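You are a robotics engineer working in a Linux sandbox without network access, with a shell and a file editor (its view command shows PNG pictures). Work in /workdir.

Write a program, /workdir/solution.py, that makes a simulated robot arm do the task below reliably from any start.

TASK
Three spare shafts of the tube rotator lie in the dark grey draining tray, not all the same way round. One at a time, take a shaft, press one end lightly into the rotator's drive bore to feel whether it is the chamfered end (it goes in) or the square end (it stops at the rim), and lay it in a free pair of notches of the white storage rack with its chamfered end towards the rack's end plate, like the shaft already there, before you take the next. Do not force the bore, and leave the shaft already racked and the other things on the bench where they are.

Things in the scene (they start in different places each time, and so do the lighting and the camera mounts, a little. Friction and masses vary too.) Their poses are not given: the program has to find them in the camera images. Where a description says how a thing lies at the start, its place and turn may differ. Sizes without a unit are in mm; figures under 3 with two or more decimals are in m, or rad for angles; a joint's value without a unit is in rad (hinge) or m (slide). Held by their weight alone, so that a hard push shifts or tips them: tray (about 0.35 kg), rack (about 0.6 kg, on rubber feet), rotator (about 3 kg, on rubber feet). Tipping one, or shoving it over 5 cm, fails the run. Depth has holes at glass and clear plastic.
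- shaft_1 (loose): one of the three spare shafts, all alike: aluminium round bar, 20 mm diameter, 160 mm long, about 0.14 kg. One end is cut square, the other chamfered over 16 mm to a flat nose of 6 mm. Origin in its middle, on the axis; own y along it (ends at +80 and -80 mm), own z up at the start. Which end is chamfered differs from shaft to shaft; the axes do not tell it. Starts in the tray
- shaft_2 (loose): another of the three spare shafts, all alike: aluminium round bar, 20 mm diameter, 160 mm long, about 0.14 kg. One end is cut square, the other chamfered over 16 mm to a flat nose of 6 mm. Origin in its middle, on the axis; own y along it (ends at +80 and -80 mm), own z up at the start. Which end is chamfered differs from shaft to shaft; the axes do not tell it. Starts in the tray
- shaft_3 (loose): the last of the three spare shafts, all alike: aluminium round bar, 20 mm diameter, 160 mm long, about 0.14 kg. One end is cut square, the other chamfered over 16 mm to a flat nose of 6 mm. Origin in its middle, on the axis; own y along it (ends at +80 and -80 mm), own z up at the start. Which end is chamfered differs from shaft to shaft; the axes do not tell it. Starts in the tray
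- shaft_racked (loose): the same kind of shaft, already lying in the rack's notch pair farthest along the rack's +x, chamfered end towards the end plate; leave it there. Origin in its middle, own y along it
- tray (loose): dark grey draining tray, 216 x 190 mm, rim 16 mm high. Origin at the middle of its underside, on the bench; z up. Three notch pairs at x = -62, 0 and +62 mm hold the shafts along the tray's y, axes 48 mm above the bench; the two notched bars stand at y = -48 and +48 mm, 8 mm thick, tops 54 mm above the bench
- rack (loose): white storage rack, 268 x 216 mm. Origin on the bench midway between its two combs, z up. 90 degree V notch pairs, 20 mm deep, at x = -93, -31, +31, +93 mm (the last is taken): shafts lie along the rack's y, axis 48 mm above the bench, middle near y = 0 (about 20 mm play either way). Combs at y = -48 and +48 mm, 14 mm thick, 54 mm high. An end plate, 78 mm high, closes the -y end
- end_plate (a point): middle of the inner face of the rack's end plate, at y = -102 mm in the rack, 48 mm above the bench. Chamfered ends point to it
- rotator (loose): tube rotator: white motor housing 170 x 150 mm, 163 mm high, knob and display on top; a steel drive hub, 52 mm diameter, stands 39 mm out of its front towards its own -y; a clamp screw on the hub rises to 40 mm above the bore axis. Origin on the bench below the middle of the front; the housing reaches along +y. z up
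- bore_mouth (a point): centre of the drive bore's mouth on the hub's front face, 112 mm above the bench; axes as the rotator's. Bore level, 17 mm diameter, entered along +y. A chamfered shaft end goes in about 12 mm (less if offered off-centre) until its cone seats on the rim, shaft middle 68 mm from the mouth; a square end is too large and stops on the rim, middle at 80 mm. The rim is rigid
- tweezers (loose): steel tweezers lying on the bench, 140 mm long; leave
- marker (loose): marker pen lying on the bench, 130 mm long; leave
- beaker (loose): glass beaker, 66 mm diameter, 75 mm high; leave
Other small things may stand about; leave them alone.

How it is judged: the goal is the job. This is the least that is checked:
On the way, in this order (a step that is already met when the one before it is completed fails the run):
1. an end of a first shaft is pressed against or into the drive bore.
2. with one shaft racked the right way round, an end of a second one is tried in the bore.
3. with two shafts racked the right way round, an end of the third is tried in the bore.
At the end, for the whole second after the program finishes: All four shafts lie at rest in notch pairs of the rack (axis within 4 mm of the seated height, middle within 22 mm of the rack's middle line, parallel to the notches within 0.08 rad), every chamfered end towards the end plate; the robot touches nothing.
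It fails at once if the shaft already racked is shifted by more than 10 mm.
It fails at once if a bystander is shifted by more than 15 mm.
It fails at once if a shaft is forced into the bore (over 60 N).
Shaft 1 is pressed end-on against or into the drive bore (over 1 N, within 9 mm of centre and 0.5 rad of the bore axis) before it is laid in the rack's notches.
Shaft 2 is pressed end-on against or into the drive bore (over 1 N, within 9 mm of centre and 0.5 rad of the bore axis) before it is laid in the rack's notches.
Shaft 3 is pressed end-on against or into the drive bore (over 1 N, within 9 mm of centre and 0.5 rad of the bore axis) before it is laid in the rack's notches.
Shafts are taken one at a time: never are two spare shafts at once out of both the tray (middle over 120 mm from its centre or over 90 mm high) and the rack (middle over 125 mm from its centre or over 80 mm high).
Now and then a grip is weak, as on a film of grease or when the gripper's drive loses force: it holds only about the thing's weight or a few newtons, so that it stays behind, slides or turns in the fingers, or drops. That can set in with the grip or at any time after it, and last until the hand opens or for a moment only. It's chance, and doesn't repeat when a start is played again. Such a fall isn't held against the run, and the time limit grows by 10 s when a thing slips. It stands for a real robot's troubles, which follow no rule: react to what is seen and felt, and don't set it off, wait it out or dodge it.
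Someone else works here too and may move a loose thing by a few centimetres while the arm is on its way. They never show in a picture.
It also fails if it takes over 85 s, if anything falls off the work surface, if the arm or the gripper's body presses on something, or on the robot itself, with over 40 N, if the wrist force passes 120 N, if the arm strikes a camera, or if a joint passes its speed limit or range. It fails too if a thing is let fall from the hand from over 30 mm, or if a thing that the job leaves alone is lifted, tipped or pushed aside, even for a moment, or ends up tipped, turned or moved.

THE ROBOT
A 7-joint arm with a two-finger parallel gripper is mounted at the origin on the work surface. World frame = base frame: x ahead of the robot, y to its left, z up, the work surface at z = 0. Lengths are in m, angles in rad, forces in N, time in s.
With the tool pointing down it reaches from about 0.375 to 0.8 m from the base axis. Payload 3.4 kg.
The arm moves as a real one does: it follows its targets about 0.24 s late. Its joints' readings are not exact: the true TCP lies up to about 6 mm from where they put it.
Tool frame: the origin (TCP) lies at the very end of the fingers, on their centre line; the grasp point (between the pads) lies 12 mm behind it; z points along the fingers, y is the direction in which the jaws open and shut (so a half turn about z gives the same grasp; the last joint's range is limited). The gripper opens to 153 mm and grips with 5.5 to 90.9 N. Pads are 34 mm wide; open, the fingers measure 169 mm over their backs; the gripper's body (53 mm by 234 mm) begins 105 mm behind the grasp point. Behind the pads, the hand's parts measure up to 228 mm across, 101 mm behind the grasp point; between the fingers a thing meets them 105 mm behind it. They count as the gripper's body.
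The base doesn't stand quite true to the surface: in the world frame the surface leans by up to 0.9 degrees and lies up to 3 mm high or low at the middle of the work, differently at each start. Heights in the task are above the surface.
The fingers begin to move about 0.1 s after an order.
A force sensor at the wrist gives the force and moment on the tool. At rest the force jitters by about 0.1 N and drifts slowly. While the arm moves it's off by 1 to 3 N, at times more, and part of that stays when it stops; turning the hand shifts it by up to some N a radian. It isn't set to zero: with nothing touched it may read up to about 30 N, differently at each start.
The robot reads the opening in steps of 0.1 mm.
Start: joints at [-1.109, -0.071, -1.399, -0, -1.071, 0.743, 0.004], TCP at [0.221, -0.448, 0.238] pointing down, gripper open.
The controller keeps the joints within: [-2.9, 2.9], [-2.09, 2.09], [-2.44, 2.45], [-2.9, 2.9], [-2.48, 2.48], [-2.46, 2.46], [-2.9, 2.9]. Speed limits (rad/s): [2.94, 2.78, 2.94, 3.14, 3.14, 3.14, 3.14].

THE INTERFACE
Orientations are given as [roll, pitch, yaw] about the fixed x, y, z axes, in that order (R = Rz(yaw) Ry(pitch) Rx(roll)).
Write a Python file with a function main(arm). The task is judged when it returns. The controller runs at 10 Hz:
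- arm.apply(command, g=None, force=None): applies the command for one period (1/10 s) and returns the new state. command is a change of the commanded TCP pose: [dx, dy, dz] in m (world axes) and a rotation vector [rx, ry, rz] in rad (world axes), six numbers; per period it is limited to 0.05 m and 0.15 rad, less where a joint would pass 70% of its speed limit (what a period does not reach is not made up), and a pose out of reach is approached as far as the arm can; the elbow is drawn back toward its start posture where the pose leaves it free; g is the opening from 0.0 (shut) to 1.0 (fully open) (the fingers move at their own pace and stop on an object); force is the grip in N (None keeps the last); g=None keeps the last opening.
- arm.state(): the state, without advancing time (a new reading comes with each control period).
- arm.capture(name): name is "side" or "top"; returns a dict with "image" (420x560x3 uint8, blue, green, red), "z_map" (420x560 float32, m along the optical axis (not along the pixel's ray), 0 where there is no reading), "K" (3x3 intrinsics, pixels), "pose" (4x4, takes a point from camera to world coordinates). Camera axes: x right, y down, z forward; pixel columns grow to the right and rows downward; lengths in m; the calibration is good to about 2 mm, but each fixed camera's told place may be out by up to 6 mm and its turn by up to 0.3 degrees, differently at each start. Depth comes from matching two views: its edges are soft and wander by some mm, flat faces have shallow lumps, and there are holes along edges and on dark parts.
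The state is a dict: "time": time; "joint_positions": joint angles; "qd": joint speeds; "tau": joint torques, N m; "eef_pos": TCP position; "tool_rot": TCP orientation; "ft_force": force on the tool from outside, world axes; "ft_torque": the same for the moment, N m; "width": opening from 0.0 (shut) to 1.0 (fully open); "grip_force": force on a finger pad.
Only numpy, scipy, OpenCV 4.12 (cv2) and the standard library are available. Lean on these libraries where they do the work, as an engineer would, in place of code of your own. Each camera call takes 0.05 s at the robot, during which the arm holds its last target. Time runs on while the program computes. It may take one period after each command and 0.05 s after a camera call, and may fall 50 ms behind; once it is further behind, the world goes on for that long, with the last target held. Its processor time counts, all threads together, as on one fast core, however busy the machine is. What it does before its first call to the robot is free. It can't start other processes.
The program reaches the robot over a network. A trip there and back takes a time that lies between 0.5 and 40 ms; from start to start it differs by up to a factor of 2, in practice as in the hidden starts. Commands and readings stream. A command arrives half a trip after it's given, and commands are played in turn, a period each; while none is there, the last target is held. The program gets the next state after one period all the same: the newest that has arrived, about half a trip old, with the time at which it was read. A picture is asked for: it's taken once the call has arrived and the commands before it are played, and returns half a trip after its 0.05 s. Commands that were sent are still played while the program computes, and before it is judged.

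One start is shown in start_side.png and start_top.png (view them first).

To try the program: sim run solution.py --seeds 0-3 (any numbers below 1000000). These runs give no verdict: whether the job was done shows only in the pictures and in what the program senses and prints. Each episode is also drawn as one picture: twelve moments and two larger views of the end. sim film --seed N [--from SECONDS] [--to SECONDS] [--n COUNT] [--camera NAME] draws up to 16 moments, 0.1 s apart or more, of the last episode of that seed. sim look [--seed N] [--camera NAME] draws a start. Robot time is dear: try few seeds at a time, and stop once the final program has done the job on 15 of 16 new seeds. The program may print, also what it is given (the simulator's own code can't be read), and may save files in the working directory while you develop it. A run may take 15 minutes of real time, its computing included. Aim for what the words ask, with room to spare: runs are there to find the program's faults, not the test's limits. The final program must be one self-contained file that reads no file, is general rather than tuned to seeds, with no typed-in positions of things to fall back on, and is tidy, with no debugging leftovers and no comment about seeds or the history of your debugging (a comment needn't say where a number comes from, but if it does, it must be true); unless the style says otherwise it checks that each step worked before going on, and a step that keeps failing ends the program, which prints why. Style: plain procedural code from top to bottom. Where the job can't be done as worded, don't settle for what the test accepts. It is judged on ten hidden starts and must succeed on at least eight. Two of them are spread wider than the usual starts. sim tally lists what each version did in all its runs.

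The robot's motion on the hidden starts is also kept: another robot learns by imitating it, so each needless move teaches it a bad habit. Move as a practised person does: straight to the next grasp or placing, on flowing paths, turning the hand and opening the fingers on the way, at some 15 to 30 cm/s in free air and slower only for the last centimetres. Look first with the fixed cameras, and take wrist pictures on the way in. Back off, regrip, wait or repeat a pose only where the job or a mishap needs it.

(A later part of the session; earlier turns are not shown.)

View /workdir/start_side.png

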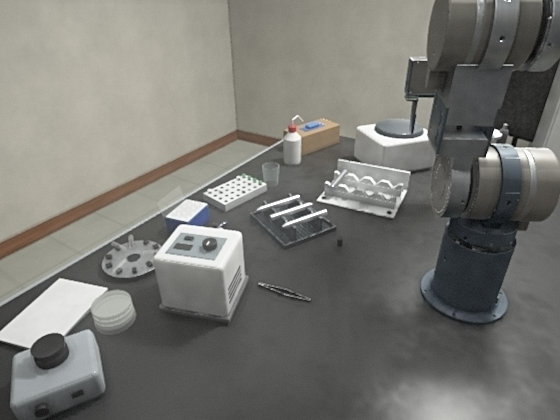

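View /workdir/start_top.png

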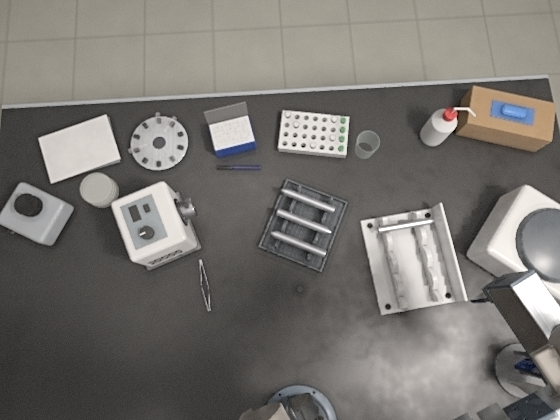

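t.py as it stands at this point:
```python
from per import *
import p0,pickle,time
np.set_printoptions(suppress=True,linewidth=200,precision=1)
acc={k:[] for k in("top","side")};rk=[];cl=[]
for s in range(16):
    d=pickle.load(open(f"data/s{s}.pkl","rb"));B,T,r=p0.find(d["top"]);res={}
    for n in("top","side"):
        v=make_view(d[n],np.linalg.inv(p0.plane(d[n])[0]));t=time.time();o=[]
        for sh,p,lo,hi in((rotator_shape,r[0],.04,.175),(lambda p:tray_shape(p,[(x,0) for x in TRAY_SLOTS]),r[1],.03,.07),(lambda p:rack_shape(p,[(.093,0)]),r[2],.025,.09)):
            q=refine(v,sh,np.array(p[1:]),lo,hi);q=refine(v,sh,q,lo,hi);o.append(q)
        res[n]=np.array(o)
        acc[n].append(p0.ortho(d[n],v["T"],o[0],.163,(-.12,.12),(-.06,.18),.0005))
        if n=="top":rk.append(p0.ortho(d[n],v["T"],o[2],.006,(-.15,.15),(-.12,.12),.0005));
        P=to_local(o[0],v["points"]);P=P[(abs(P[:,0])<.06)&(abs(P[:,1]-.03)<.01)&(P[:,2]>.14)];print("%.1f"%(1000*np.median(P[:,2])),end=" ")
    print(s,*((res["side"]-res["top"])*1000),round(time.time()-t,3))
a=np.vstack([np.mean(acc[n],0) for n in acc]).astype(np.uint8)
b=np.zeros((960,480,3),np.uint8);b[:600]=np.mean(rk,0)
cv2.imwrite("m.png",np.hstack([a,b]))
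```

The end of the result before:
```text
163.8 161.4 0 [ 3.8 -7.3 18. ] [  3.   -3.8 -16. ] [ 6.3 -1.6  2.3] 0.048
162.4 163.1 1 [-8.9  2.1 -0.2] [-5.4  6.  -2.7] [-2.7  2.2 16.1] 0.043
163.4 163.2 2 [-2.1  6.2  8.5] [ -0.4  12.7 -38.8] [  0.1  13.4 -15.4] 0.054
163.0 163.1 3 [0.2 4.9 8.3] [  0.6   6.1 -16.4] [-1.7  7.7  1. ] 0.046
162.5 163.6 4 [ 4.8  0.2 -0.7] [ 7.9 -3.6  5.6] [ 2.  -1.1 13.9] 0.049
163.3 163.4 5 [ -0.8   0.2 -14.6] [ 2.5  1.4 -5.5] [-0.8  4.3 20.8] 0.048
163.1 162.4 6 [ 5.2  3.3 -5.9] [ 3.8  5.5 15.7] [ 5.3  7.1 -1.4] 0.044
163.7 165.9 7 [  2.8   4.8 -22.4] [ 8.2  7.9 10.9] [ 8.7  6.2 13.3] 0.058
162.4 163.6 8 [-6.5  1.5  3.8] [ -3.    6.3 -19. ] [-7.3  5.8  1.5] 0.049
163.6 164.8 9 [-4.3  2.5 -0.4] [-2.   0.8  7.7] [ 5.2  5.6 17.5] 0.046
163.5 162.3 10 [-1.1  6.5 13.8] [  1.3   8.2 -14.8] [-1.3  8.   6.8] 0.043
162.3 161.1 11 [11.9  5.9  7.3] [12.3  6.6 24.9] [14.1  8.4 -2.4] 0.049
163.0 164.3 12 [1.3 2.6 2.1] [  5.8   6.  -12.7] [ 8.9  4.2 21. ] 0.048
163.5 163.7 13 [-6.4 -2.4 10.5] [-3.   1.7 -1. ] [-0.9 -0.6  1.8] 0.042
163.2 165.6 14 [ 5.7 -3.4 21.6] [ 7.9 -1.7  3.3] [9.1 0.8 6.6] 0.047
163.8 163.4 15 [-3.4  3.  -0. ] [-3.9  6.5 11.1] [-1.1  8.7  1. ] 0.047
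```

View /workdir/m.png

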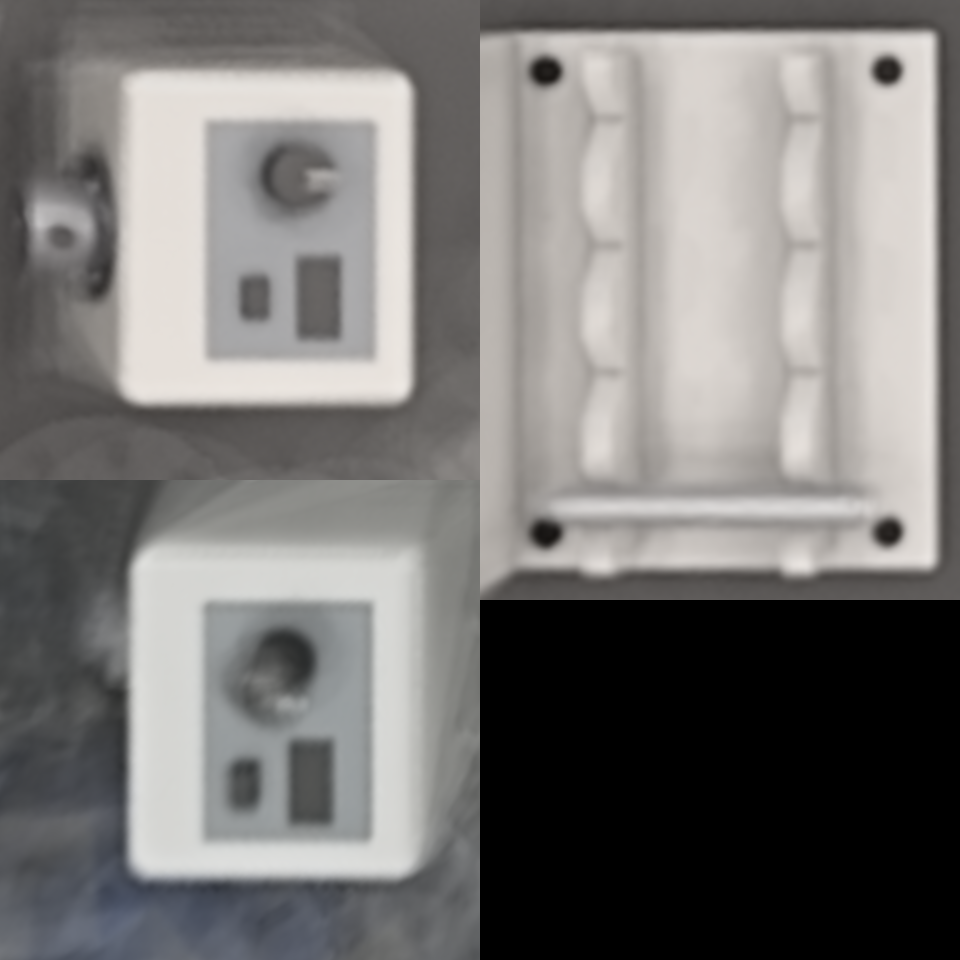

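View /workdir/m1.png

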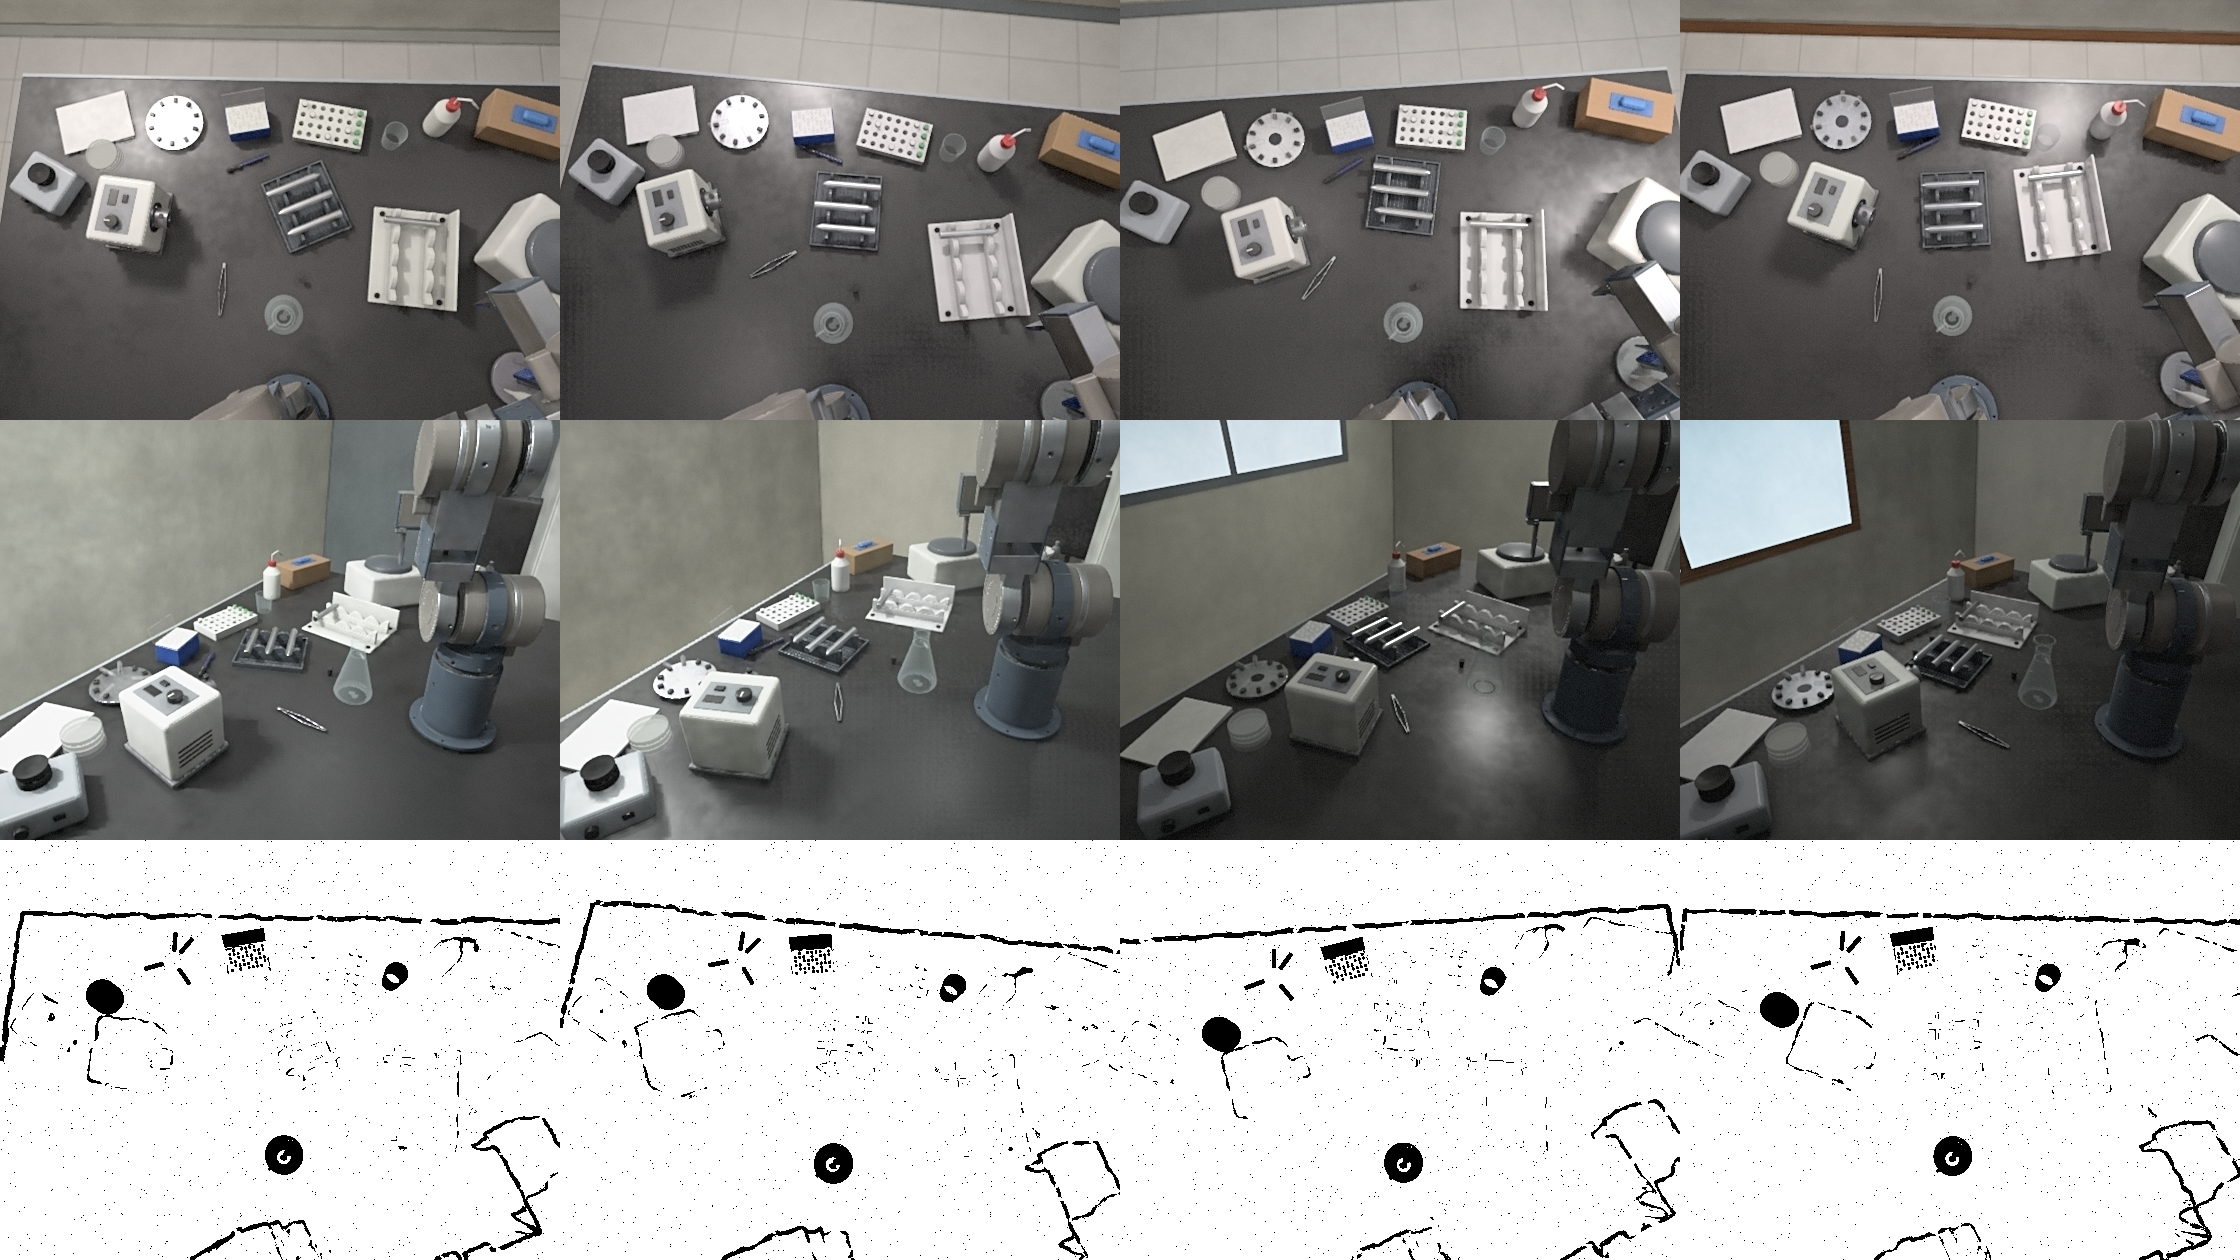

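```bash
cd /workdir; cat > solution.py <<'E'
"""Try three shafts in the rotator's bore and rack each with its chamfer towards the end plate.

All planning is done in the scene frame, whose z = 0 is the bench as the top camera sees it.
The top camera finds the things while the arm is elsewhere. The side camera, which still sees
them when the arm is over them, checks them just before each approach and measures where the
hand really is.

A thing's pose is (x, y, yaw). A hand pose is (x, y, z, yaw, pitch) of the grasp point, with its
own y along the held shaft and its own x along the jaws' travel.
"""
import cv2
import numpy as np
from scipy.interpolate import BSpline
from scipy.ndimage import gaussian_filter1d, map_coordinates
from scipy.optimize import least_squares
from scipy.spatial.transform import Rotation

# The things
RADIUS, HALF = 0.010, 0.080
NOSE_RADIUS, CHAMFER = 0.003, 0.016
SEAT_Z = 0.048
TRAY_SLOTS = (-0.062, 0.0, 0.062)
FREE_SLOTS, TAKEN_SLOT = (0.031, -0.031, -0.093), 0.093
MOUTH = np.array([0.0, -0.039, 0.112])
CONE_DEPTH = 0.0125
PANEL_CENTRE, PANEL_HALF = np.array([0.0, 0.085, 0.163]), np.array([0.060, 0.0425, 0.0])

# The hand
PERIOD = 0.1
TOOL_DOWN = np.array([[0.0, 1, 0], [1, 0, 0], [0, 0, -1]])
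PAD_DEPTH = 0.012
BODY_CENTRE, BODY_HALF = np.array([0.0, 0.0, 0.160]), np.array([0.117, 0.0265, 0.055])
SENSOR_HEIGHT = 0.22
STROKE, OPENING, GRIP = 0.153, 0.052, 60.0
WRIST_RANGE = 2.8

# The motion
SPEED, TURN_RATE, ACCELERATION = 0.28, 1.4, 0.7
NEAR_SPEED, CREEP_SPEED = 0.06, 0.015
CARRY_Z, HOVER, LEAD_IN = 0.118, 0.045, 0.025
PRESS = 4.0

CELL = 0.005
UP = np.array([0, 0, 1.0, 0, 0])


class Mishap(Exception):
    """A step did not work out."""


# ---------------------------------------------------------------- geometry

def turn(yaw, pitch=0.0):
    return Rotation.from_euler("xz", [pitch, yaw]).as_matrix()


def to_scene(pose, points):
    return np.asarray(points) @ turn(pose[2]).T + [pose[0], pose[1], 0]


def to_local(pose, points):
    return (np.asarray(points) - [pose[0], pose[1], 0]) @ turn(pose[2])


def box(points, centre, half):
    """Signed distance to a box."""
    q = np.abs(points - centre) - half
    return np.linalg.norm(np.maximum(q, 0), axis=1) + np.minimum(q.max(axis=1), 0)


def rod(points, centre, radius=RADIUS, half=HALF):
    """Signed distance to a cylinder along y."""
    q = points - centre
    return np.maximum(np.hypot(q[:, 0], q[:, 2]) - radius, np.abs(q[:, 1]) - half)


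def rotator_shape(points):
    housing = box(points, (0, 0.075, 0.0815), (0.075, 0.065, 0.0715)) - 0.010
    return np.minimum(housing, rod(points, MOUTH * (1, 0.5, 1), 0.026, 0.0195))


def tray_shape(points):
    return box(np.abs(points), (0, 0.048, 0.025), (0.100, 0.004, 0.025))


def rack_shape(points):
    notches = (points[:, 2] - 0.034 - np.abs(points[:, 0] % 0.062 - 0.031)) * np.sqrt(0.5)
    combs = np.maximum(box(np.abs(points), (0, 0.048, 0.027), (0.124, 0.007, 0.027)), notches)
    return np.minimum(combs, box(points, (0, -0.106, 0.039), (0.134, 0.004, 0.039)))


def new_thing(name, shape, band, extent, shafts):
    """band: the heights by which it is recognised; shafts: notch x -> shaft's y in that notch."""
    return {"name": name, "shape": shape, "band": band, "extent": extent, "shafts": shafts,
            "pose": None}


def distance(thing, points):
    """Signed distance from points in the thing's frame to it and the shafts lying in it."""
    shafts = [rod(points, (x, y, SEAT_Z)) for x, y in thing["shafts"].items()]
    return np.min([thing["shape"](points)] + shafts, axis=0)


# ---------------------------------------------------------------- seeing

def make_view(shot, correction):
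    """A picture with its camera pose and point cloud, both moved by the correction."""
    pose, K, depth = correction @ shot["pose"], shot["K"], shot["z_map"]
    v, u = np.nonzero(depth)
    z = depth[v, u]
    points = (pose[:3, :3] @ np.linalg.inv(K) @ [u * z, v * z, z]).T + pose[:3, 3]
    on_bench = (points[:, 0] > 0.1) & (points[:, 0] < 0.9) & (np.abs(points[:, 1]) < 0.65)
    grey = cv2.cvtColor(shot["image"], cv2.COLOR_BGR2GRAY).astype(np.float32)
    return {"pose": pose, "K": K, "depth": depth, "grey": grey, "points": points[on_bench]}


def project(view, points):
    """Rows, columns and depths of scene points."""
    q = (points - view["pose"][:3, 3]) @ view["pose"][:3, :3] @ view["K"].T
    return q[..., 1] / q[..., 2], q[..., 0] / q[..., 2], q[..., 2]


def brightness(view, points):
    return map_coordinates(view["grey"], project(view, points)[:2], order=1)


def depth_excess(view, points):
    """How far behind each point the seen surface lies; NaN where there is no reading."""
    row, col, depth = project(view, points)
    seen = map_coordinates(view["depth"], [row, col], order=0)
    return np.where(seen > 0, seen - depth, np.nan)


def bench_frame(shot):
    """The transform from world coordinates, as this camera tells them, to ones level with the bench."""
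    points = make_view(shot, np.eye(4))["points"][::7]
    points = points[(np.abs(points[:, 2]) < 0.03) & (points[:, 0] < 0.8)]
    terms = np.c_[points[:, :2], np.ones(len(points))]
    keep = np.ones(len(points), bool)
    for band in (0.012, 0.008, 0.005, 0.005, 0.005):
        plane = np.linalg.lstsq(terms[keep], points[keep, 2], rcond=None)[0]
        keep = np.abs(terms @ plane - points[:, 2]) < band
    frame = np.eye(4)
    frame[:3, :3] = Rotation.from_rotvec([-plane[1], plane[0], 0]).as_matrix()
    frame[2, 3] = -plane[2]
    return frame


def height_map(points, corner, size, cell=CELL):
    """The highest point in each cell of a grid; -1 where there is none."""
    index = np.rint((points[:, :2] - corner) / cell).astype(int)
    inside = ((index >= 0) & (index < size)).all(axis=1)
    heights = np.full(size, -1.0)
    np.maximum.at(heights, tuple(index[inside].T), points[inside, 2])
    return heights


def match_outline(points, thing, centre, reach, yaws):
    """The rough pose at which the thing's raised and low parts best fit the height map."""
    low, high = thing["band"]
    n = int(np.hypot(*thing["extent"]) / CELL)
    grid = np.mgrid[-n:n + 1, -n:n + 1].reshape(2, -1).T * CELL
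    raised = distance(thing, np.c_[grid, np.full(len(grid), low + 0.012)]) < 0.002
    floor = ~raised & (np.abs(grid) < thing["extent"]).all(axis=1)
    template = np.float32(raised / raised.sum() - floor / floor.sum()).reshape(2 * n + 1, -1)
    margin = np.int32(np.divide(reach, CELL)) + n
    corner = centre - margin * CELL
    heights = height_map(points, corner, 2 * margin + 1)
    signs = np.float32((heights > low) & (heights < high)) - ((heights > -1) & (heights <= low))
    fits = []
    for yaw in yaws:
        warp = cv2.getRotationMatrix2D((n, n), np.degrees(yaw), 1)
        turned = cv2.warpAffine(template, warp, template.shape)
        _, score, _, (j, i) = cv2.minMaxLoc(cv2.matchTemplate(signs, turned, cv2.TM_CCORR))
        fits.append((score, *(corner + (np.array([i, j]) + n) * CELL), yaw))
    return np.array(max(fits)[1:])


def robust_fit(residuals, start, scale=0.002):
    return least_squares(residuals, start, loss="soft_l1", f_scale=scale, x_scale="jac",
                         ftol=1e-3, max_nfev=15).x


def fit_surface(points, thing, pose):
    """Refine a pose against the points; also returns how many lie on the thing."""
    low, high = thing["band"]
    points = points[(points[:, 2] > min(low, 0.04)) & (points[:, 2] < high)]
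    near = points[np.abs(distance(thing, to_local(pose, points))) < 0.012]
    if len(near) < 50:
        return pose, 0
    some = near[::1 + len(near) // 800]
    pose = robust_fit(lambda p: distance(thing, to_local(p, some)), pose)
    return pose, int((np.abs(distance(thing, to_local(pose, near))) < 0.004).sum())


def fit_panel(view, pose):
    """Refine the rotator's pose on the edges of the grey panel on its top."""
    along = np.linspace(-0.85, 0.85, 16)[:, None]
    sides = [np.array(n) for n in ((1, 0, 0), (-1, 0, 0), (0, 1, 0), (0, -1, 0))]
    outline = np.vstack([PANEL_CENTRE + PANEL_HALF * (n + along * n[[1, 0, 2]]) for n in sides])
    normals = np.repeat(sides, len(along), axis=0)
    steps = np.arange(-0.008, 0.008, 0.00025)
    profiles = brightness(view, to_scene(pose, outline[:, None] + steps[:, None] * normals[:, None]))
    slopes = gaussian_filter1d(profiles, 4, axis=1, order=1)
    edges = to_scene(pose, outline + steps[slopes.argmax(axis=1), None] * normals)

    def residuals(p):
        return ((to_local(p, edges) - outline) * normals).sum(axis=1)

    fitted = robust_fit(residuals, pose, 0.0005)
    return fitted if np.mean(np.abs(residuals(fitted)) < 0.0015) > 0.7 else pose


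def locate(view, thing):
    """Find a thing near where it was last seen, or anywhere in reach if it has not been seen."""
    points = view["points"]
    points = points[points[:, 2] < 0.2]
    if thing["pose"] is None:
        centre, reach, yaws = np.array([0.5, 0.0]), (0.25, 0.55), np.arange(-1.2, 1.21, 0.06)
    else:
        centre, reach = thing["pose"][:2], (0.06, 0.06)
        yaws = thing["pose"][2] + np.arange(-0.3, 0.31, 0.06)
        points = points[(np.abs(points[:, :2] - centre) < 0.24).all(axis=1)]
    pose = match_outline(points, thing, centre, reach, yaws)
    pose, support = fit_surface(points, thing, pose)
    if support < 150:
        raise Mishap(f"cannot see the {thing['name']}")
    return fit_panel(view, pose) if thing["name"] == "rotator" else pose


def read_shaft(view, pose, height):
    """Match both ways round of a shaft's silhouette to the picture near a rough pose.

    Returns its middle and the chamfered end: +1 or -1 along the pose's y, 0 if unclear.
    """
    x, y = np.mgrid[-22:23, -125:126] * 0.001
    strip = brightness(view, to_scene(pose, np.dstack([x, y, np.full(x.shape, height)])))
    dark, bright = np.median(strip[[0, -1], 70:180]), np.median(strip[:, 70:180].max(axis=0))
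    strip = np.float32(np.clip((strip - dark) / max(0.6 * (bright - dark), 1), 0, 1))
    x, y = x[6:-6, 36:-36], y[6:-6, 36:-36]
    fits = []
    for end in (1, -1):
        radius = np.interp(end * y, [HALF - CHAMFER, HALF], [RADIUS, NOSE_RADIUS])
        inside = np.minimum(radius - np.abs(x), HALF - np.abs(y))
        template = np.float32(np.clip(inside / 0.003 + 0.5, 0, 1))
        cost, _, (j, i), _ = cv2.minMaxLoc(cv2.matchTemplate(strip, template, cv2.TM_SQDIFF))
        fits.append((cost, end, (i - 6) * 0.001, (j - 36) * 0.001))
    (cost, end, dx, dy), (other_cost, *_) = sorted(fits)
    return to_scene(pose, (dx, dy, height)), end, other_cost - cost, cost
E
cat > t.py <<'E'
from solution import *
import pickle,time
cv2.setNumThreads(1)
np.set_printoptions(suppress=True,linewidth=200,precision=1)
ims=[]
for s in range(16):
    d=pickle.load(open(f"data/s{s}.pkl","rb"));res={}
    th=[new_thing("rotator",rotator_shape,(.11,.175),(.11,.17),{}),new_thing("tray",tray_shape,(.03,.075),(.115,.1),dict.fromkeys(TRAY_SLOTS,0.)),new_thing("rack",rack_shape,(.03,.09),(.145,.125),{TAKEN_SLOT:0.})]
    o=[]
    for n in("top","top2","side"):
        t=time.process_time();F=bench_frame(d[n]);t1=time.process_time();v=make_view(d[n],F);t2=time.process_time()
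        res[n]=np.array([locate(v,x) for x in th]);o.append([t1-t,t2-t1,time.process_time()-t2])
        if n=="top":
            for x,p in zip(th,res[n]):x["pose"]=p
            r=[]
            for x in TRAY_SLOTS:
                p=th[1]["pose"];m,e,mg,c=read_shaft(v,np.r_[to_scene(p,(x,0,0))[:2],p[2]],SEAT_Z);l=to_local(p,m)
                th[1]["shafts"][x]=l[1];r.append("(%.1f %.1f e%d m%.0f c%.0f)"%((l[0]-x)*1000,l[1]*1000,e,mg,c))
    print(s,*((res["top2"]-res["top"])*1000),"|",*((res["side"]-res["top"])*1000),*r)
print(np.array(o)*1000)
E
OMP_NUM_THREADS=1 OPENBLAS_NUM_THREADS=1 python3 t.py
```

```text
0 [ 0.  -0.1  0.5] [-0.1  3.5 15.9] [-0.5  0.6 -0.4] | [ 2.8 -8.6 -0.9] [ 3.4 -1.6  6.5] [ 6.  -1.4  4.7] (0.0 11.0 e1 m29 c324) (-0.0 -2.0 e-1 m0 c264) (-0.0 -1.0 e-1 m64 c258)
1 [-0.   0.  -1.9] [ -0.2  -0.1 -10.3] [ -0.8   0.5 -12. ] | [-6.5  2.   4.5] [-4.6  5.3 11.2] [-3.7  1.9 13.4] (1.0 -12.0 e1 m49 c211) (0.0 2.0 e1 m63 c138) (-0.0 -4.0 e-1 m60 c174)
2 [0.2 0.1 3.9] [  0.7   1.1 -13.1] [-0.8  0.3 -3. ] | [-3.4  6.2  0.8] [ -0.6  14.1 -37.7] [  4.1  17.5 -10.1] (-2.0 7.0 e1 m71 c217) (-2.0 7.0 e1 m84 c123) (-1.0 3.0 e-1 m89 c134)
3 [-0.1  0.1  0.5] [ 0.2 -0.4  1.8] [-1.  -0.1  4.9] | [ 0.8  3.  -3.5] [  0.9   6.  -13. ] [-0.9  7.5 -4.9] (0.0 1.0 e1 m33 c343) (0.0 2.0 e1 m29 c283) (1.0 14.0 e-1 m43 c344)
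4 [-0.  -0.1 -1.8] [-0.6 -2.7 14.1] [ 0.1 -0.9 -5.8] | [ 6.1 -2.8  6.5] [ 7.9 -3.6 -8.7] [13.7 -1.7 -2.5] (-1.0 7.0 e1 m114 c142) (-0.0 10.0 e1 m108 c133) (-1.0 11.0 e-1 m49 c123)
5 [-0.1 -0.1  0. ] [-0.  -0.2 12.2] [-0.2  0.8 10.7] | [ 1.9 -1.8  8.7] [2.5 1.1 0.3] [ 7.2  3.7 14.5] (1.0 14.0 e-1 m51 c455) (1.0 -0.0 e1 m30 c337) (1.0 -5.0 e1 m34 c390)
6 [ 0.  -0.  -0.2] [-0.3  0.2 -3.2] [-0.3  0.6  3.7] | [ 4.5  3.1 -0.6] [4.4 4.7 3.3] [4.7 7.3 4.7] (-1.0 -10.0 e1 m23 c282) (-1.0 9.0 e-1 m75 c146) (-0.0 -3.0 e1 m57 c221)
7 [ 0.1 -0.1  1.2] [0.5 0.2 4.9] [ 0.7  0.1 -2.1] | [6.3 3.3 0.7] [ 8.4  7.  10.5] [ 8.4  6.4 14.5] (3.0 -2.0 e1 m70 c343) (2.0 12.0 e-1 m64 c250) (4.0 -8.0 e1 m7 c391)
8 [-0.1  0.1 -0.9] [0.7 0.  9.7] [-0.5  0.2 -0.3] | [-6.1  0.9 -5. ] [-3.1  8.   4.6] [-5.7  6.1  8.5] (0.0 -6.0 e1 m77 c137) (-0.0 6.0 e-1 m60 c116) (-1.0 -8.0 e1 m89 c126)
9 [-0.2  0.  -1.2] [ 0.  -0.3 -4.7] [ 0.1  0.1 -4.3] | [-3.5 -0.6  5.5] [-1.9  0.2 -0.2] [ 4.6  5.9 15.1] (-0.0 10.0 e-1 m71 c372) (-0.0 4.0 e1 m43 c265) (0.0 7.0 e1 m48 c367)
10 [-0.1 -0.  -0.7] [-0.  -0.   0.3] [0.4 0.3 0.5] | [-0.1  6.4  8.1] [ 1.2  7.6 -7.9] [ 8.1 10.1  1.3] (0.0 10.0 e-1 m36 c280) (-0.0 8.0 e1 m62 c213) (0.0 9.0 e1 m52 c210)
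11 [ 0.  -0.   0.9] [ 0.1 -0.6 -4.4] [-0.5  0.7 -3.5] | [10.9  2.6  2.5] [12.8  5.8 23.6] [14.4  8.5 -6.3] (-1.0 -7.0 e1 m60 c165) (-1.0 1.0 e1 m79 c175) (-1.0 -6.0 e-1 m51 c175)
12 [-0.1 -0.1 -1. ] [  0.1   0.7 -24.8] [-0.8  0.2 -1.8] | [ 1.7 -0.7  4.9] [  6.1   6.3 -12.1] [ 9.3  4.4 15.9] (0.0 -6.0 e1 m50 c246) (1.0 13.0 e1 m65 c213) (1.0 14.0 e-1 m50 c147)
13 [-0.1 -0.  -0.6] [ 0.1  0.  -0.7] [-0.2  0.1  2.4] | [-5.  -4.3 -3.7] [-2.6  1.4  2.6] [-2.2 -0.7  2.4] (1.0 3.0 e-1 m77 c362) (1.0 -8.0 e1 m49 c245) (1.0 10.0 e1 m70 c273)
14 [-0.1 -0.  -0.4] [ 0.3  0.2 -3.8] [-0.7  0.   6.2] | [ 7.  -4.8  0.7] [ 7.7 -2.6  0.7] [8.6 0.9 3.8] (2.0 5.0 e1 m47 c393) (1.0 3.0 e-1 m11 c377) (2.0 8.0 e1 m74 c505)
15 [-0.1 -0.  -2.4] [ 0.8 -0.5 13.4] [  1.5  -0.4 -10.6] | [-4.5  0.1 -2.1] [-4.1  5.6 10.7] [-1.7  9.3 -0. ] (1.0 12.0 e-1 m15 c460) (1.0 -11.0 e1 m71 c373) (2.0 10.0 e1 m45 c669)
[[  9.2   6.  108.9]
 [  8.    4.6  54. ]
 [  5.8   4.5  46.9]]
```

```bash
cd /workdir; cat > t.py <<'E'
from solution import *
import pickle,time
rows=[];S=[]
for s in range(16):
    d=pickle.load(open(f"data/s{s}.pkl","rb"))
    th=new_thing("tray",tray_shape,(.03,.075),(.115,.1),dict.fromkeys(TRAY_SLOTS,0.))
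    v=make_view(d["top"],bench_frame(d["top"]));p=locate(v,th);r=[]
    for xs in TRAY_SLOTS:
        pose=np.r_[to_scene(p,(xs,0,0))[:2],p[2]];m,e,mg,c=read_shaft(v,pose,SEAT_Z)
        x,y=np.mgrid[-20:21,-100:101]*.001
        st=brightness(v,to_scene(np.r_[m[:2],p[2]],np.dstack([x,y,np.full(x.shape,SEAT_Z)])))
        im=cv2.resize(st,None,fx=3,fy=3).astype(np.uint8);cv2.putText(im,"%d %d %.0f"%(s,e,mg),(250,20),0,.6,255);im[:15,[61,541]]=255;r.append(im)
    rows.append(np.hstack(r))
cv2.imwrite("m.png",np.vstack(rows))
E
python3 t.py
```

View /workdir/m.png

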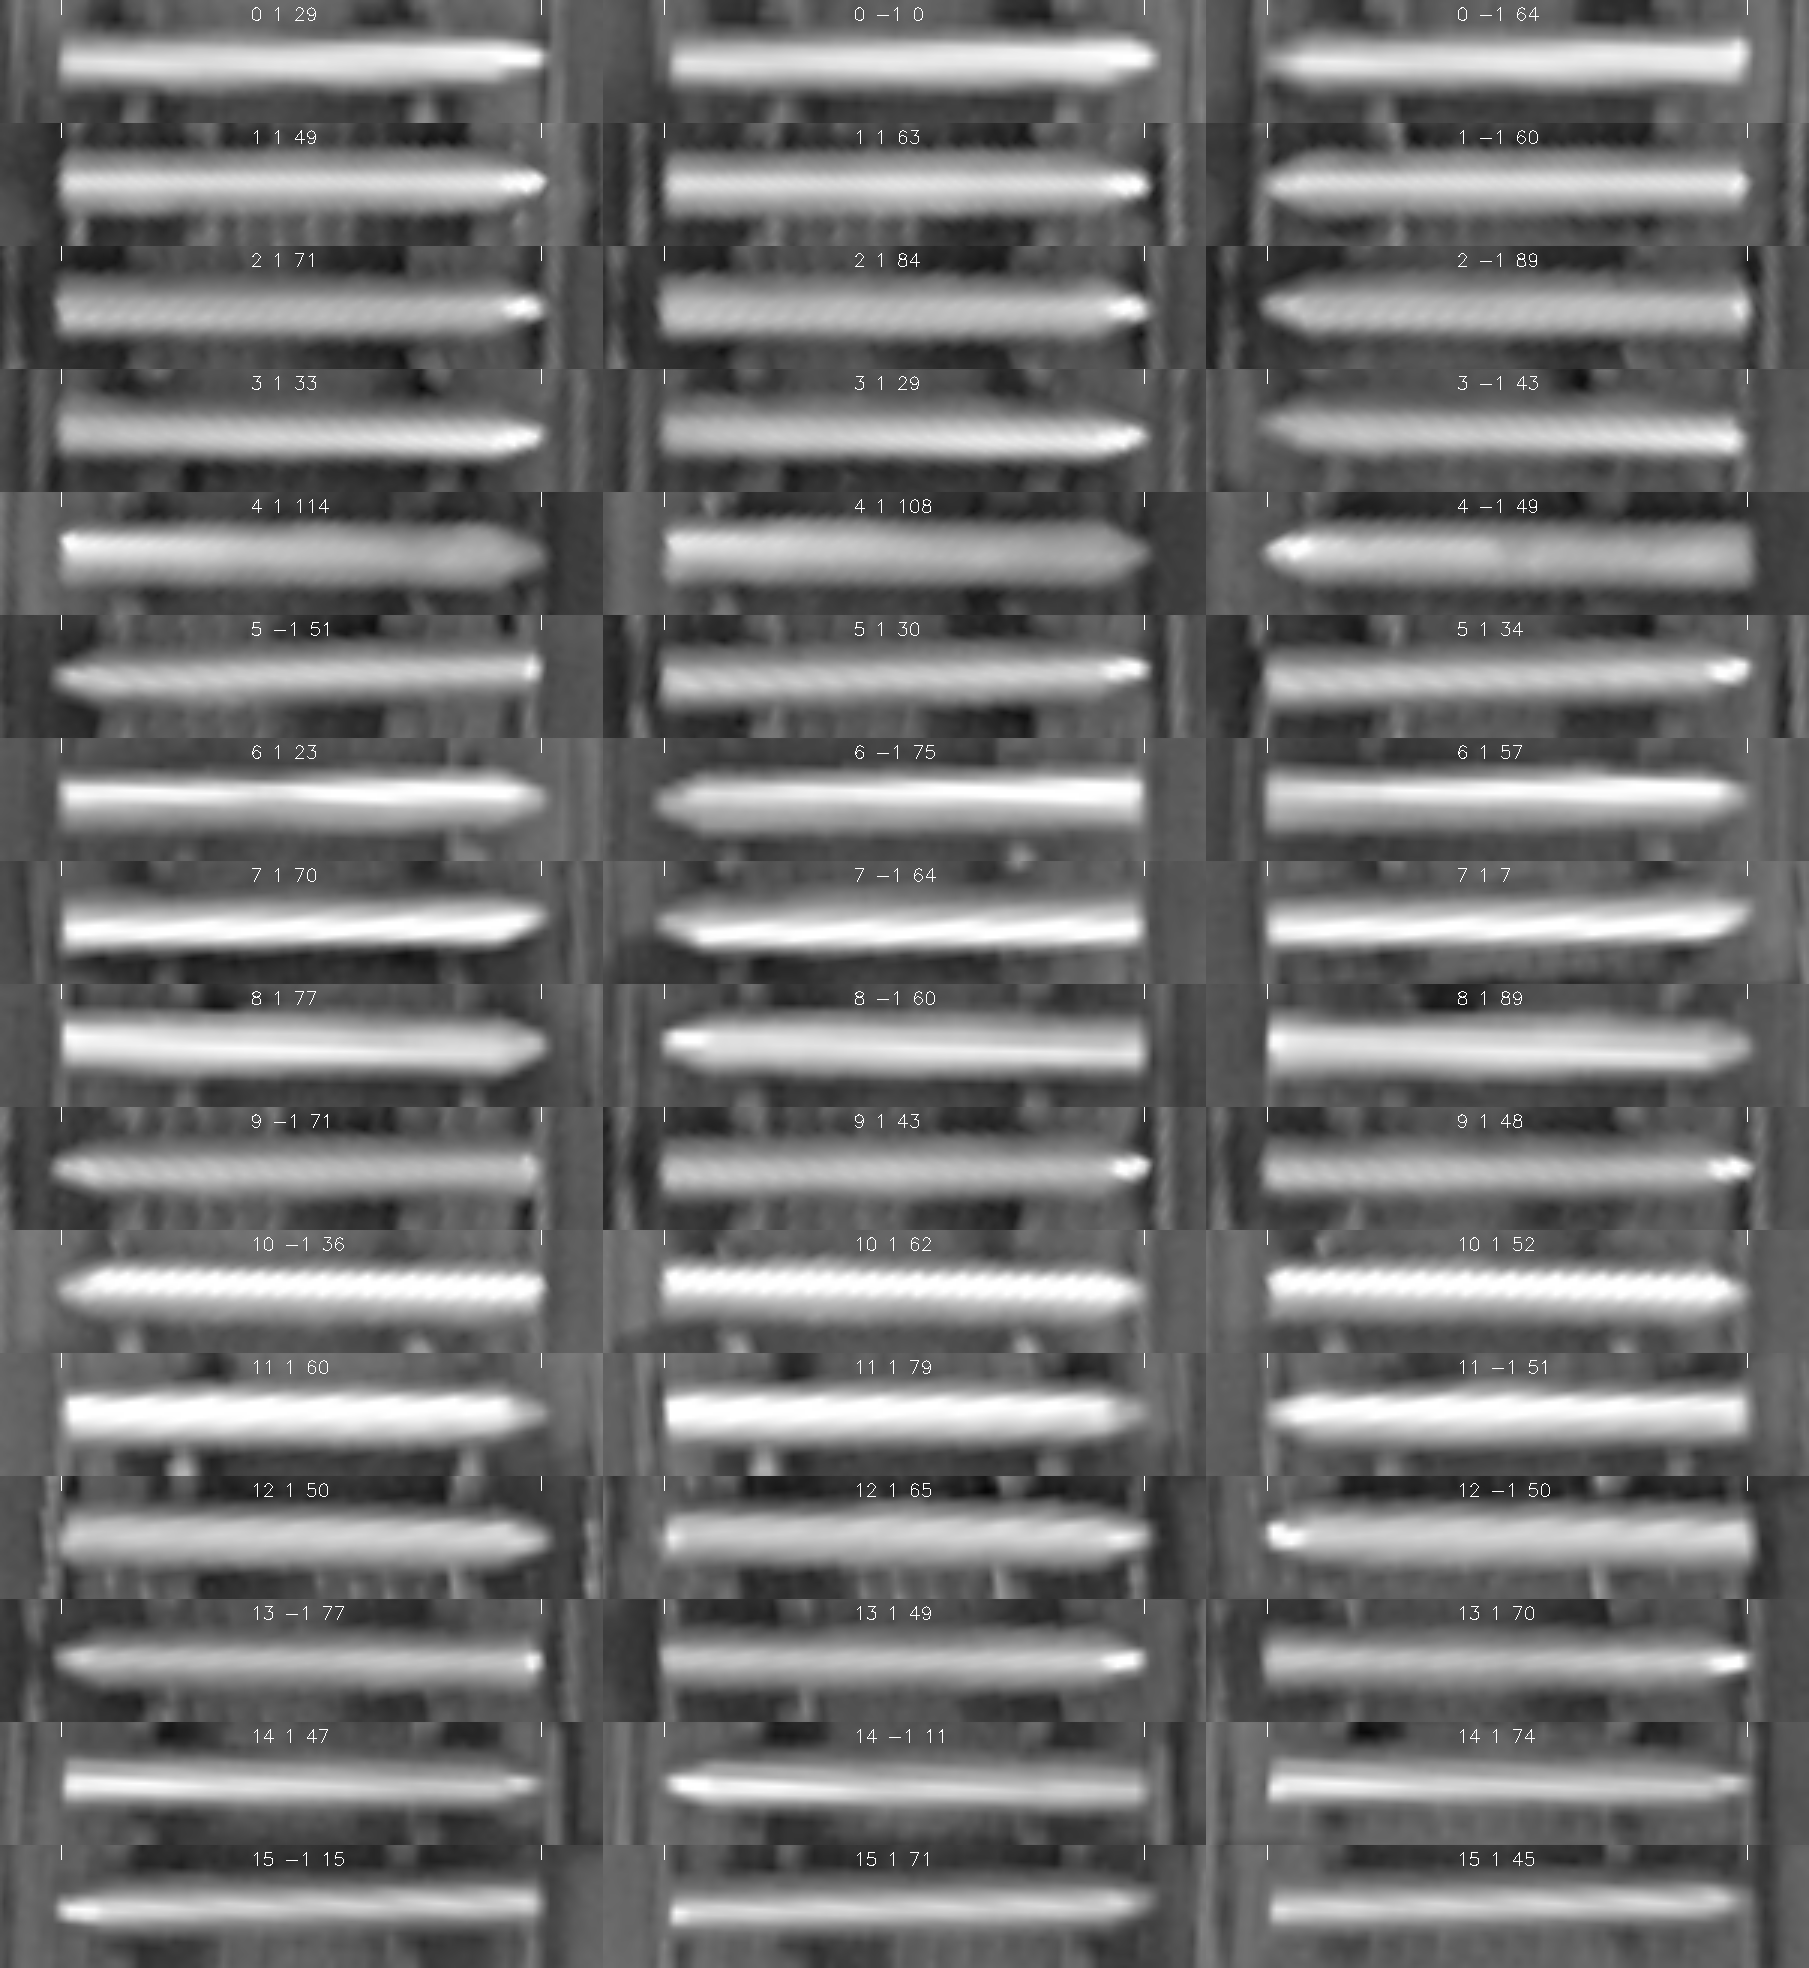

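```bash
cd /workdir; python3 - <<'E'
s=open('solution.py').read()
s=s[:s.index('def read_shaft')]
s+='''def read_shaft(view, pose, height):
    """Refine the pose of a level shaft on a dark ground, and see which end tapers.

    Returns the pose and that end: +1 or -1 along the pose's y, 0 if it is unclear.
    """
    xs, ys = np.arange(-16, 17) * 0.001, np.arange(-120, 121) * 0.001
    grid = np.dstack(np.meshgrid(xs, ys, [height], indexing="ij"))
    body = np.abs(ys) < 0.055
    for _ in range(2):
        strip = brightness(view, to_scene(pose, grid))
        strip = np.maximum(strip - np.median(strip[[0, 1, -2, -1]][:, body]), 1e-3)
        crest = strip[9:-9].max(axis=0)
        cover = np.clip(strip / crest * 2.5 - 0.6, 0.001, 1)[3:-3]
        slant, dx = np.polyfit(ys[body], (xs[3:-3] @ cover / cover.sum(axis=0))[body], 1)
        rise = gaussian_filter1d(np.minimum(crest, np.median(crest[body])), 2, order=1)
        first = np.argmax(rise[:-160] - rise[160:])
        dy = ys[first] + HALF
        pose = np.r_[to_scene(pose, (dx + slant * dy, dy, 0))[:2], pose[2] - slant]
    width = cover.sum(axis=0)[first:first + 161]
    taper = [w[4:9].mean() / np.median(w[18:45]) for w in (width, width[::-1])]
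    return pose, taper
'''
open('solution.py','w').write(s)
E
cat > t.py <<'E'
from solution import *
import pickle,time
GT="++- ++- ++- ++- ++- -++ +-+ +-+ +-+ -++ -++ ++- ++- -++ +-+ -++".split()
for s in range(16):
  d=pickle.load(open(f"data/s{s}.pkl","rb"))
  for n in ("top","top2"):
    th=new_thing("tray",tray_shape,(.03,.075),(.115,.1),dict.fromkeys(TRAY_SLOTS,0.))
    v=make_view(d[n],bench_frame(d[n]));p=locate(v,th);r=[]
    for xs,g in zip(TRAY_SLOTS,GT[s]):
        pose=np.r_[to_scene(p,(xs,0,0))[:2],p[2]];q,t=read_shaft(v,pose,SEAT_Z);l=to_local(p,[*q[:2],0])
        if g=="+":t=t[::-1]
        r.append("(%4.1f %5.1f yaw%.3f | ch %.2f sq %.2f d %.2f)"%((l[0]-xs)*1000,l[1]*1000,q[2],*t,t[1]-t[0]))
    print(s,*r,"%.3f"%p[2])
E
python3 t.py
```

```text
0 ( 0.0  11.0 yaw0.009 | ch 0.67 sq 0.96 d 0.29) (-0.1   1.0 yaw0.007 | ch 0.78 sq 0.95 d 0.17) (-0.2  -1.0 yaw0.008 | ch 0.79 sq 1.08 d 0.29) 0.003
0 ( 0.1  12.0 yaw0.009 | ch 0.65 sq 0.93 d 0.28) (-0.2   0.0 yaw0.007 | ch 0.77 sq 0.93 d 0.16) (-0.4  -3.0 yaw0.008 | ch 0.79 sq 1.09 d 0.30) 0.024
1 ( 0.7 -12.0 yaw0.549 | ch 0.64 sq 1.03 d 0.39) ( 0.2   3.0 yaw0.553 | ch 0.57 sq 1.01 d 0.44) (-0.2  -4.0 yaw0.546 | ch 0.70 sq 0.99 d 0.29) 0.541
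1 ( 1.0 -12.0 yaw0.549 | ch 0.63 sq 1.03 d 0.40) ( 0.4   3.0 yaw0.553 | ch 0.57 sq 1.00 d 0.44) (-0.0  -3.0 yaw0.545 | ch 0.71 sq 0.98 d 0.27) 0.536
2 (-0.7   6.0 yaw-0.476 | ch 0.58 sq 1.03 d 0.45) (-1.0   7.0 yaw-0.483 | ch 0.58 sq 1.03 d 0.45) (-0.6   3.0 yaw-0.481 | ch 0.61 sq 1.01 d 0.41) -0.475
2 (-0.4   6.0 yaw-0.476 | ch 0.57 sq 1.05 d 0.47) (-0.7   7.0 yaw-0.483 | ch 0.58 sq 1.03 d 0.44) (-0.2   4.0 yaw-0.482 | ch 0.62 sq 0.98 d 0.36) -0.479
3 ( 1.4   1.0 yaw0.412 | ch 0.69 sq 1.22 d 0.53) ( 1.2   2.0 yaw0.404 | ch 0.68 sq 1.02 d 0.33) ( 1.8  13.0 yaw0.417 | ch 0.68 sq 0.92 d 0.24) 0.425
3 ( 1.6   1.0 yaw0.412 | ch 0.71 sq 1.23 d 0.52) ( 1.4   3.0 yaw0.404 | ch 0.67 sq 1.02 d 0.35) ( 2.1  14.0 yaw0.417 | ch 0.72 sq 0.90 d 0.18) 0.427
4 (-0.7   7.0 yaw-0.395 | ch 0.65 sq 1.02 d 0.37) (-0.4  10.0 yaw-0.399 | ch 0.69 sq 0.99 d 0.30) (-0.5  11.0 yaw-0.397 | ch 0.65 sq 1.08 d 0.43) -0.385
4 (-1.1   8.0 yaw-0.395 | ch 0.65 sq 1.02 d 0.37) (-0.7  10.0 yaw-0.399 | ch 0.72 sq 0.99 d 0.27) (-0.8  11.0 yaw-0.398 | ch 0.66 sq 1.08 d 0.42) -0.373
5 ( 0.7  14.0 yaw0.148 | ch 0.68 sq 0.89 d 0.20) ( 1.2   1.0 yaw0.136 | ch 0.61 sq 0.96 d 0.35) ( 1.0  -4.0 yaw0.145 | ch 0.66 sq 1.04 d 0.37) 0.117
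5 ( 0.8  14.0 yaw0.148 | ch 0.69 sq 0.90 d 0.21) ( 1.2   1.0 yaw0.135 | ch 0.60 sq 0.98 d 0.38) ( 1.1  -4.0 yaw0.144 | ch 0.66 sq 1.04 d 0.38) 0.117
6 (-1.3 -10.0 yaw0.067 | ch 0.80 sq 1.07 d 0.27) (-1.0   8.0 yaw0.083 | ch 0.75 sq 1.07 d 0.32) (-0.9  -3.0 yaw0.075 | ch 0.83 sq 1.30 d 0.48) 0.066
6 (-1.3 -11.0 yaw0.067 | ch 0.80 sq 1.05 d 0.25) (-1.0   7.0 yaw0.083 | ch 0.75 sq 1.09 d 0.34) (-0.8  -5.0 yaw0.075 | ch 0.84 sq 1.30 d 0.45) 0.069
7 ( 3.7  -1.0 yaw0.018 | ch 0.72 sq 1.10 d 0.38) ( 3.4  11.0 yaw0.016 | ch 0.83 sq 1.06 d 0.24) ( 4.4  -8.0 yaw0.022 | ch 0.83 sq 0.98 d 0.15) 0.007
7 ( 3.1  -1.0 yaw0.018 | ch 0.74 sq 1.09 d 0.36) ( 2.9  12.0 yaw0.016 | ch 0.83 sq 1.05 d 0.22) ( 3.9  -8.0 yaw0.022 | ch 0.85 sq 1.00 d 0.15) 0.008
8 (-0.2  -6.0 yaw-0.074 | ch 0.75 sq 0.87 d 0.13) ( 0.0   6.0 yaw-0.079 | ch 0.59 sq 1.03 d 0.44) (-0.3  -8.0 yaw-0.067 | ch 0.84 sq 1.15 d 0.31) -0.069
8 (-1.0  -6.0 yaw-0.074 | ch 0.75 sq 0.87 d 0.12) (-0.7   6.0 yaw-0.079 | ch 0.59 sq 1.04 d 0.45) (-1.1  -8.0 yaw-0.067 | ch 0.82 sq 1.15 d 0.33) -0.065
9 ( 0.8   9.0 yaw0.296 | ch 0.71 sq 1.03 d 0.32) ( 0.5   5.0 yaw0.293 | ch 0.57 sq 0.96 d 0.39) ( 0.9   7.0 yaw0.290 | ch 0.63 sq 0.99 d 0.36) 0.287
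9 ( 0.3   9.0 yaw0.296 | ch 0.71 sq 1.03 d 0.32) ( 0.1   5.0 yaw0.293 | ch 0.59 sq 0.96 d 0.37) ( 0.4   9.0 yaw0.291 | ch 0.61 sq 0.96 d 0.35) 0.275
10 (-0.7  11.0 yaw-0.368 | ch 0.83 sq 0.90 d 0.07) (-0.6   8.0 yaw-0.372 | ch 0.71 sq 0.99 d 0.28) (-0.6   9.0 yaw-0.371 | ch 0.70 sq 0.98 d 0.29) -0.353
10 (-0.6  10.0 yaw-0.368 | ch 0.81 sq 0.91 d 0.11) (-0.5   8.0 yaw-0.372 | ch 0.71 sq 0.99 d 0.28) (-0.5  10.0 yaw-0.371 | ch 0.71 sq 0.98 d 0.27) -0.362
11 (-0.9  -6.0 yaw-0.086 | ch 0.72 sq 0.96 d 0.24) (-1.2   1.0 yaw-0.079 | ch 0.81 sq 1.01 d 0.20) (-1.0  -6.0 yaw-0.078 | ch 0.68 sq 1.02 d 0.34) -0.085
11 (-1.1  -6.0 yaw-0.086 | ch 0.74 sq 0.96 d 0.22) (-1.5   2.0 yaw-0.079 | ch 0.80 sq 1.02 d 0.22) (-1.2  -5.0 yaw-0.077 | ch 0.67 sq 1.03 d 0.36) -0.088
12 ( 0.7  -5.0 yaw-0.208 | ch 0.64 sq 0.98 d 0.34) ( 0.8  14.0 yaw-0.194 | ch 0.64 sq 1.06 d 0.42) ( 1.0  15.0 yaw-0.193 | ch 0.62 sq 0.94 d 0.32) -0.194
12 ( 0.7  -8.0 yaw-0.208 | ch 0.63 sq 0.97 d 0.34) ( 0.6  11.0 yaw-0.194 | ch 0.63 sq 1.08 d 0.45) ( 0.9  12.0 yaw-0.194 | ch 0.62 sq 0.94 d 0.32) -0.201
13 ( 1.6   3.0 yaw-0.190 | ch 0.70 sq 1.03 d 0.33) ( 1.3  -9.0 yaw-0.179 | ch 0.55 sq 0.97 d 0.43) ( 1.6  10.0 yaw-0.186 | ch 0.60 sq 1.04 d 0.44) -0.183
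13 ( 1.3   4.0 yaw-0.190 | ch 0.69 sq 1.05 d 0.35) ( 1.0  -7.0 yaw-0.178 | ch 0.54 sq 0.99 d 0.44) ( 1.1  11.0 yaw-0.187 | ch 0.60 sq 1.05 d 0.45) -0.183
14 ( 2.2   5.0 yaw0.075 | ch 0.58 sq 1.09 d 0.50) ( 1.9   4.0 yaw0.077 | ch 0.70 sq 0.90 d 0.20) ( 2.1   8.0 yaw0.075 | ch 0.59 sq 1.14 d 0.54) 0.083
14 ( 1.9   5.0 yaw0.075 | ch 0.59 sq 1.09 d 0.50) ( 1.7   3.0 yaw0.077 | ch 0.69 sq 0.90 d 0.22) ( 1.9   8.0 yaw0.075 | ch 0.57 sq 1.15 d 0.59) 0.082
15 ( 1.0  11.0 yaw0.126 | ch 0.65 sq 1.02 d 0.37) ( 1.6  -9.0 yaw0.124 | ch 0.76 sq 0.92 d 0.15) ( 1.4  11.0 yaw0.127 | ch 0.90 sq 1.01 d 0.11) 0.113
15 ( 0.2  12.0 yaw0.127 | ch 0.68 sq 1.02 d 0.34) ( 0.6  -9.0 yaw0.124 | ch 0.77 sq 0.91 d 0.14) ( 0.6  11.0 yaw0.127 | ch 0.91 sq 0.99 d 0.08) 0.118
```

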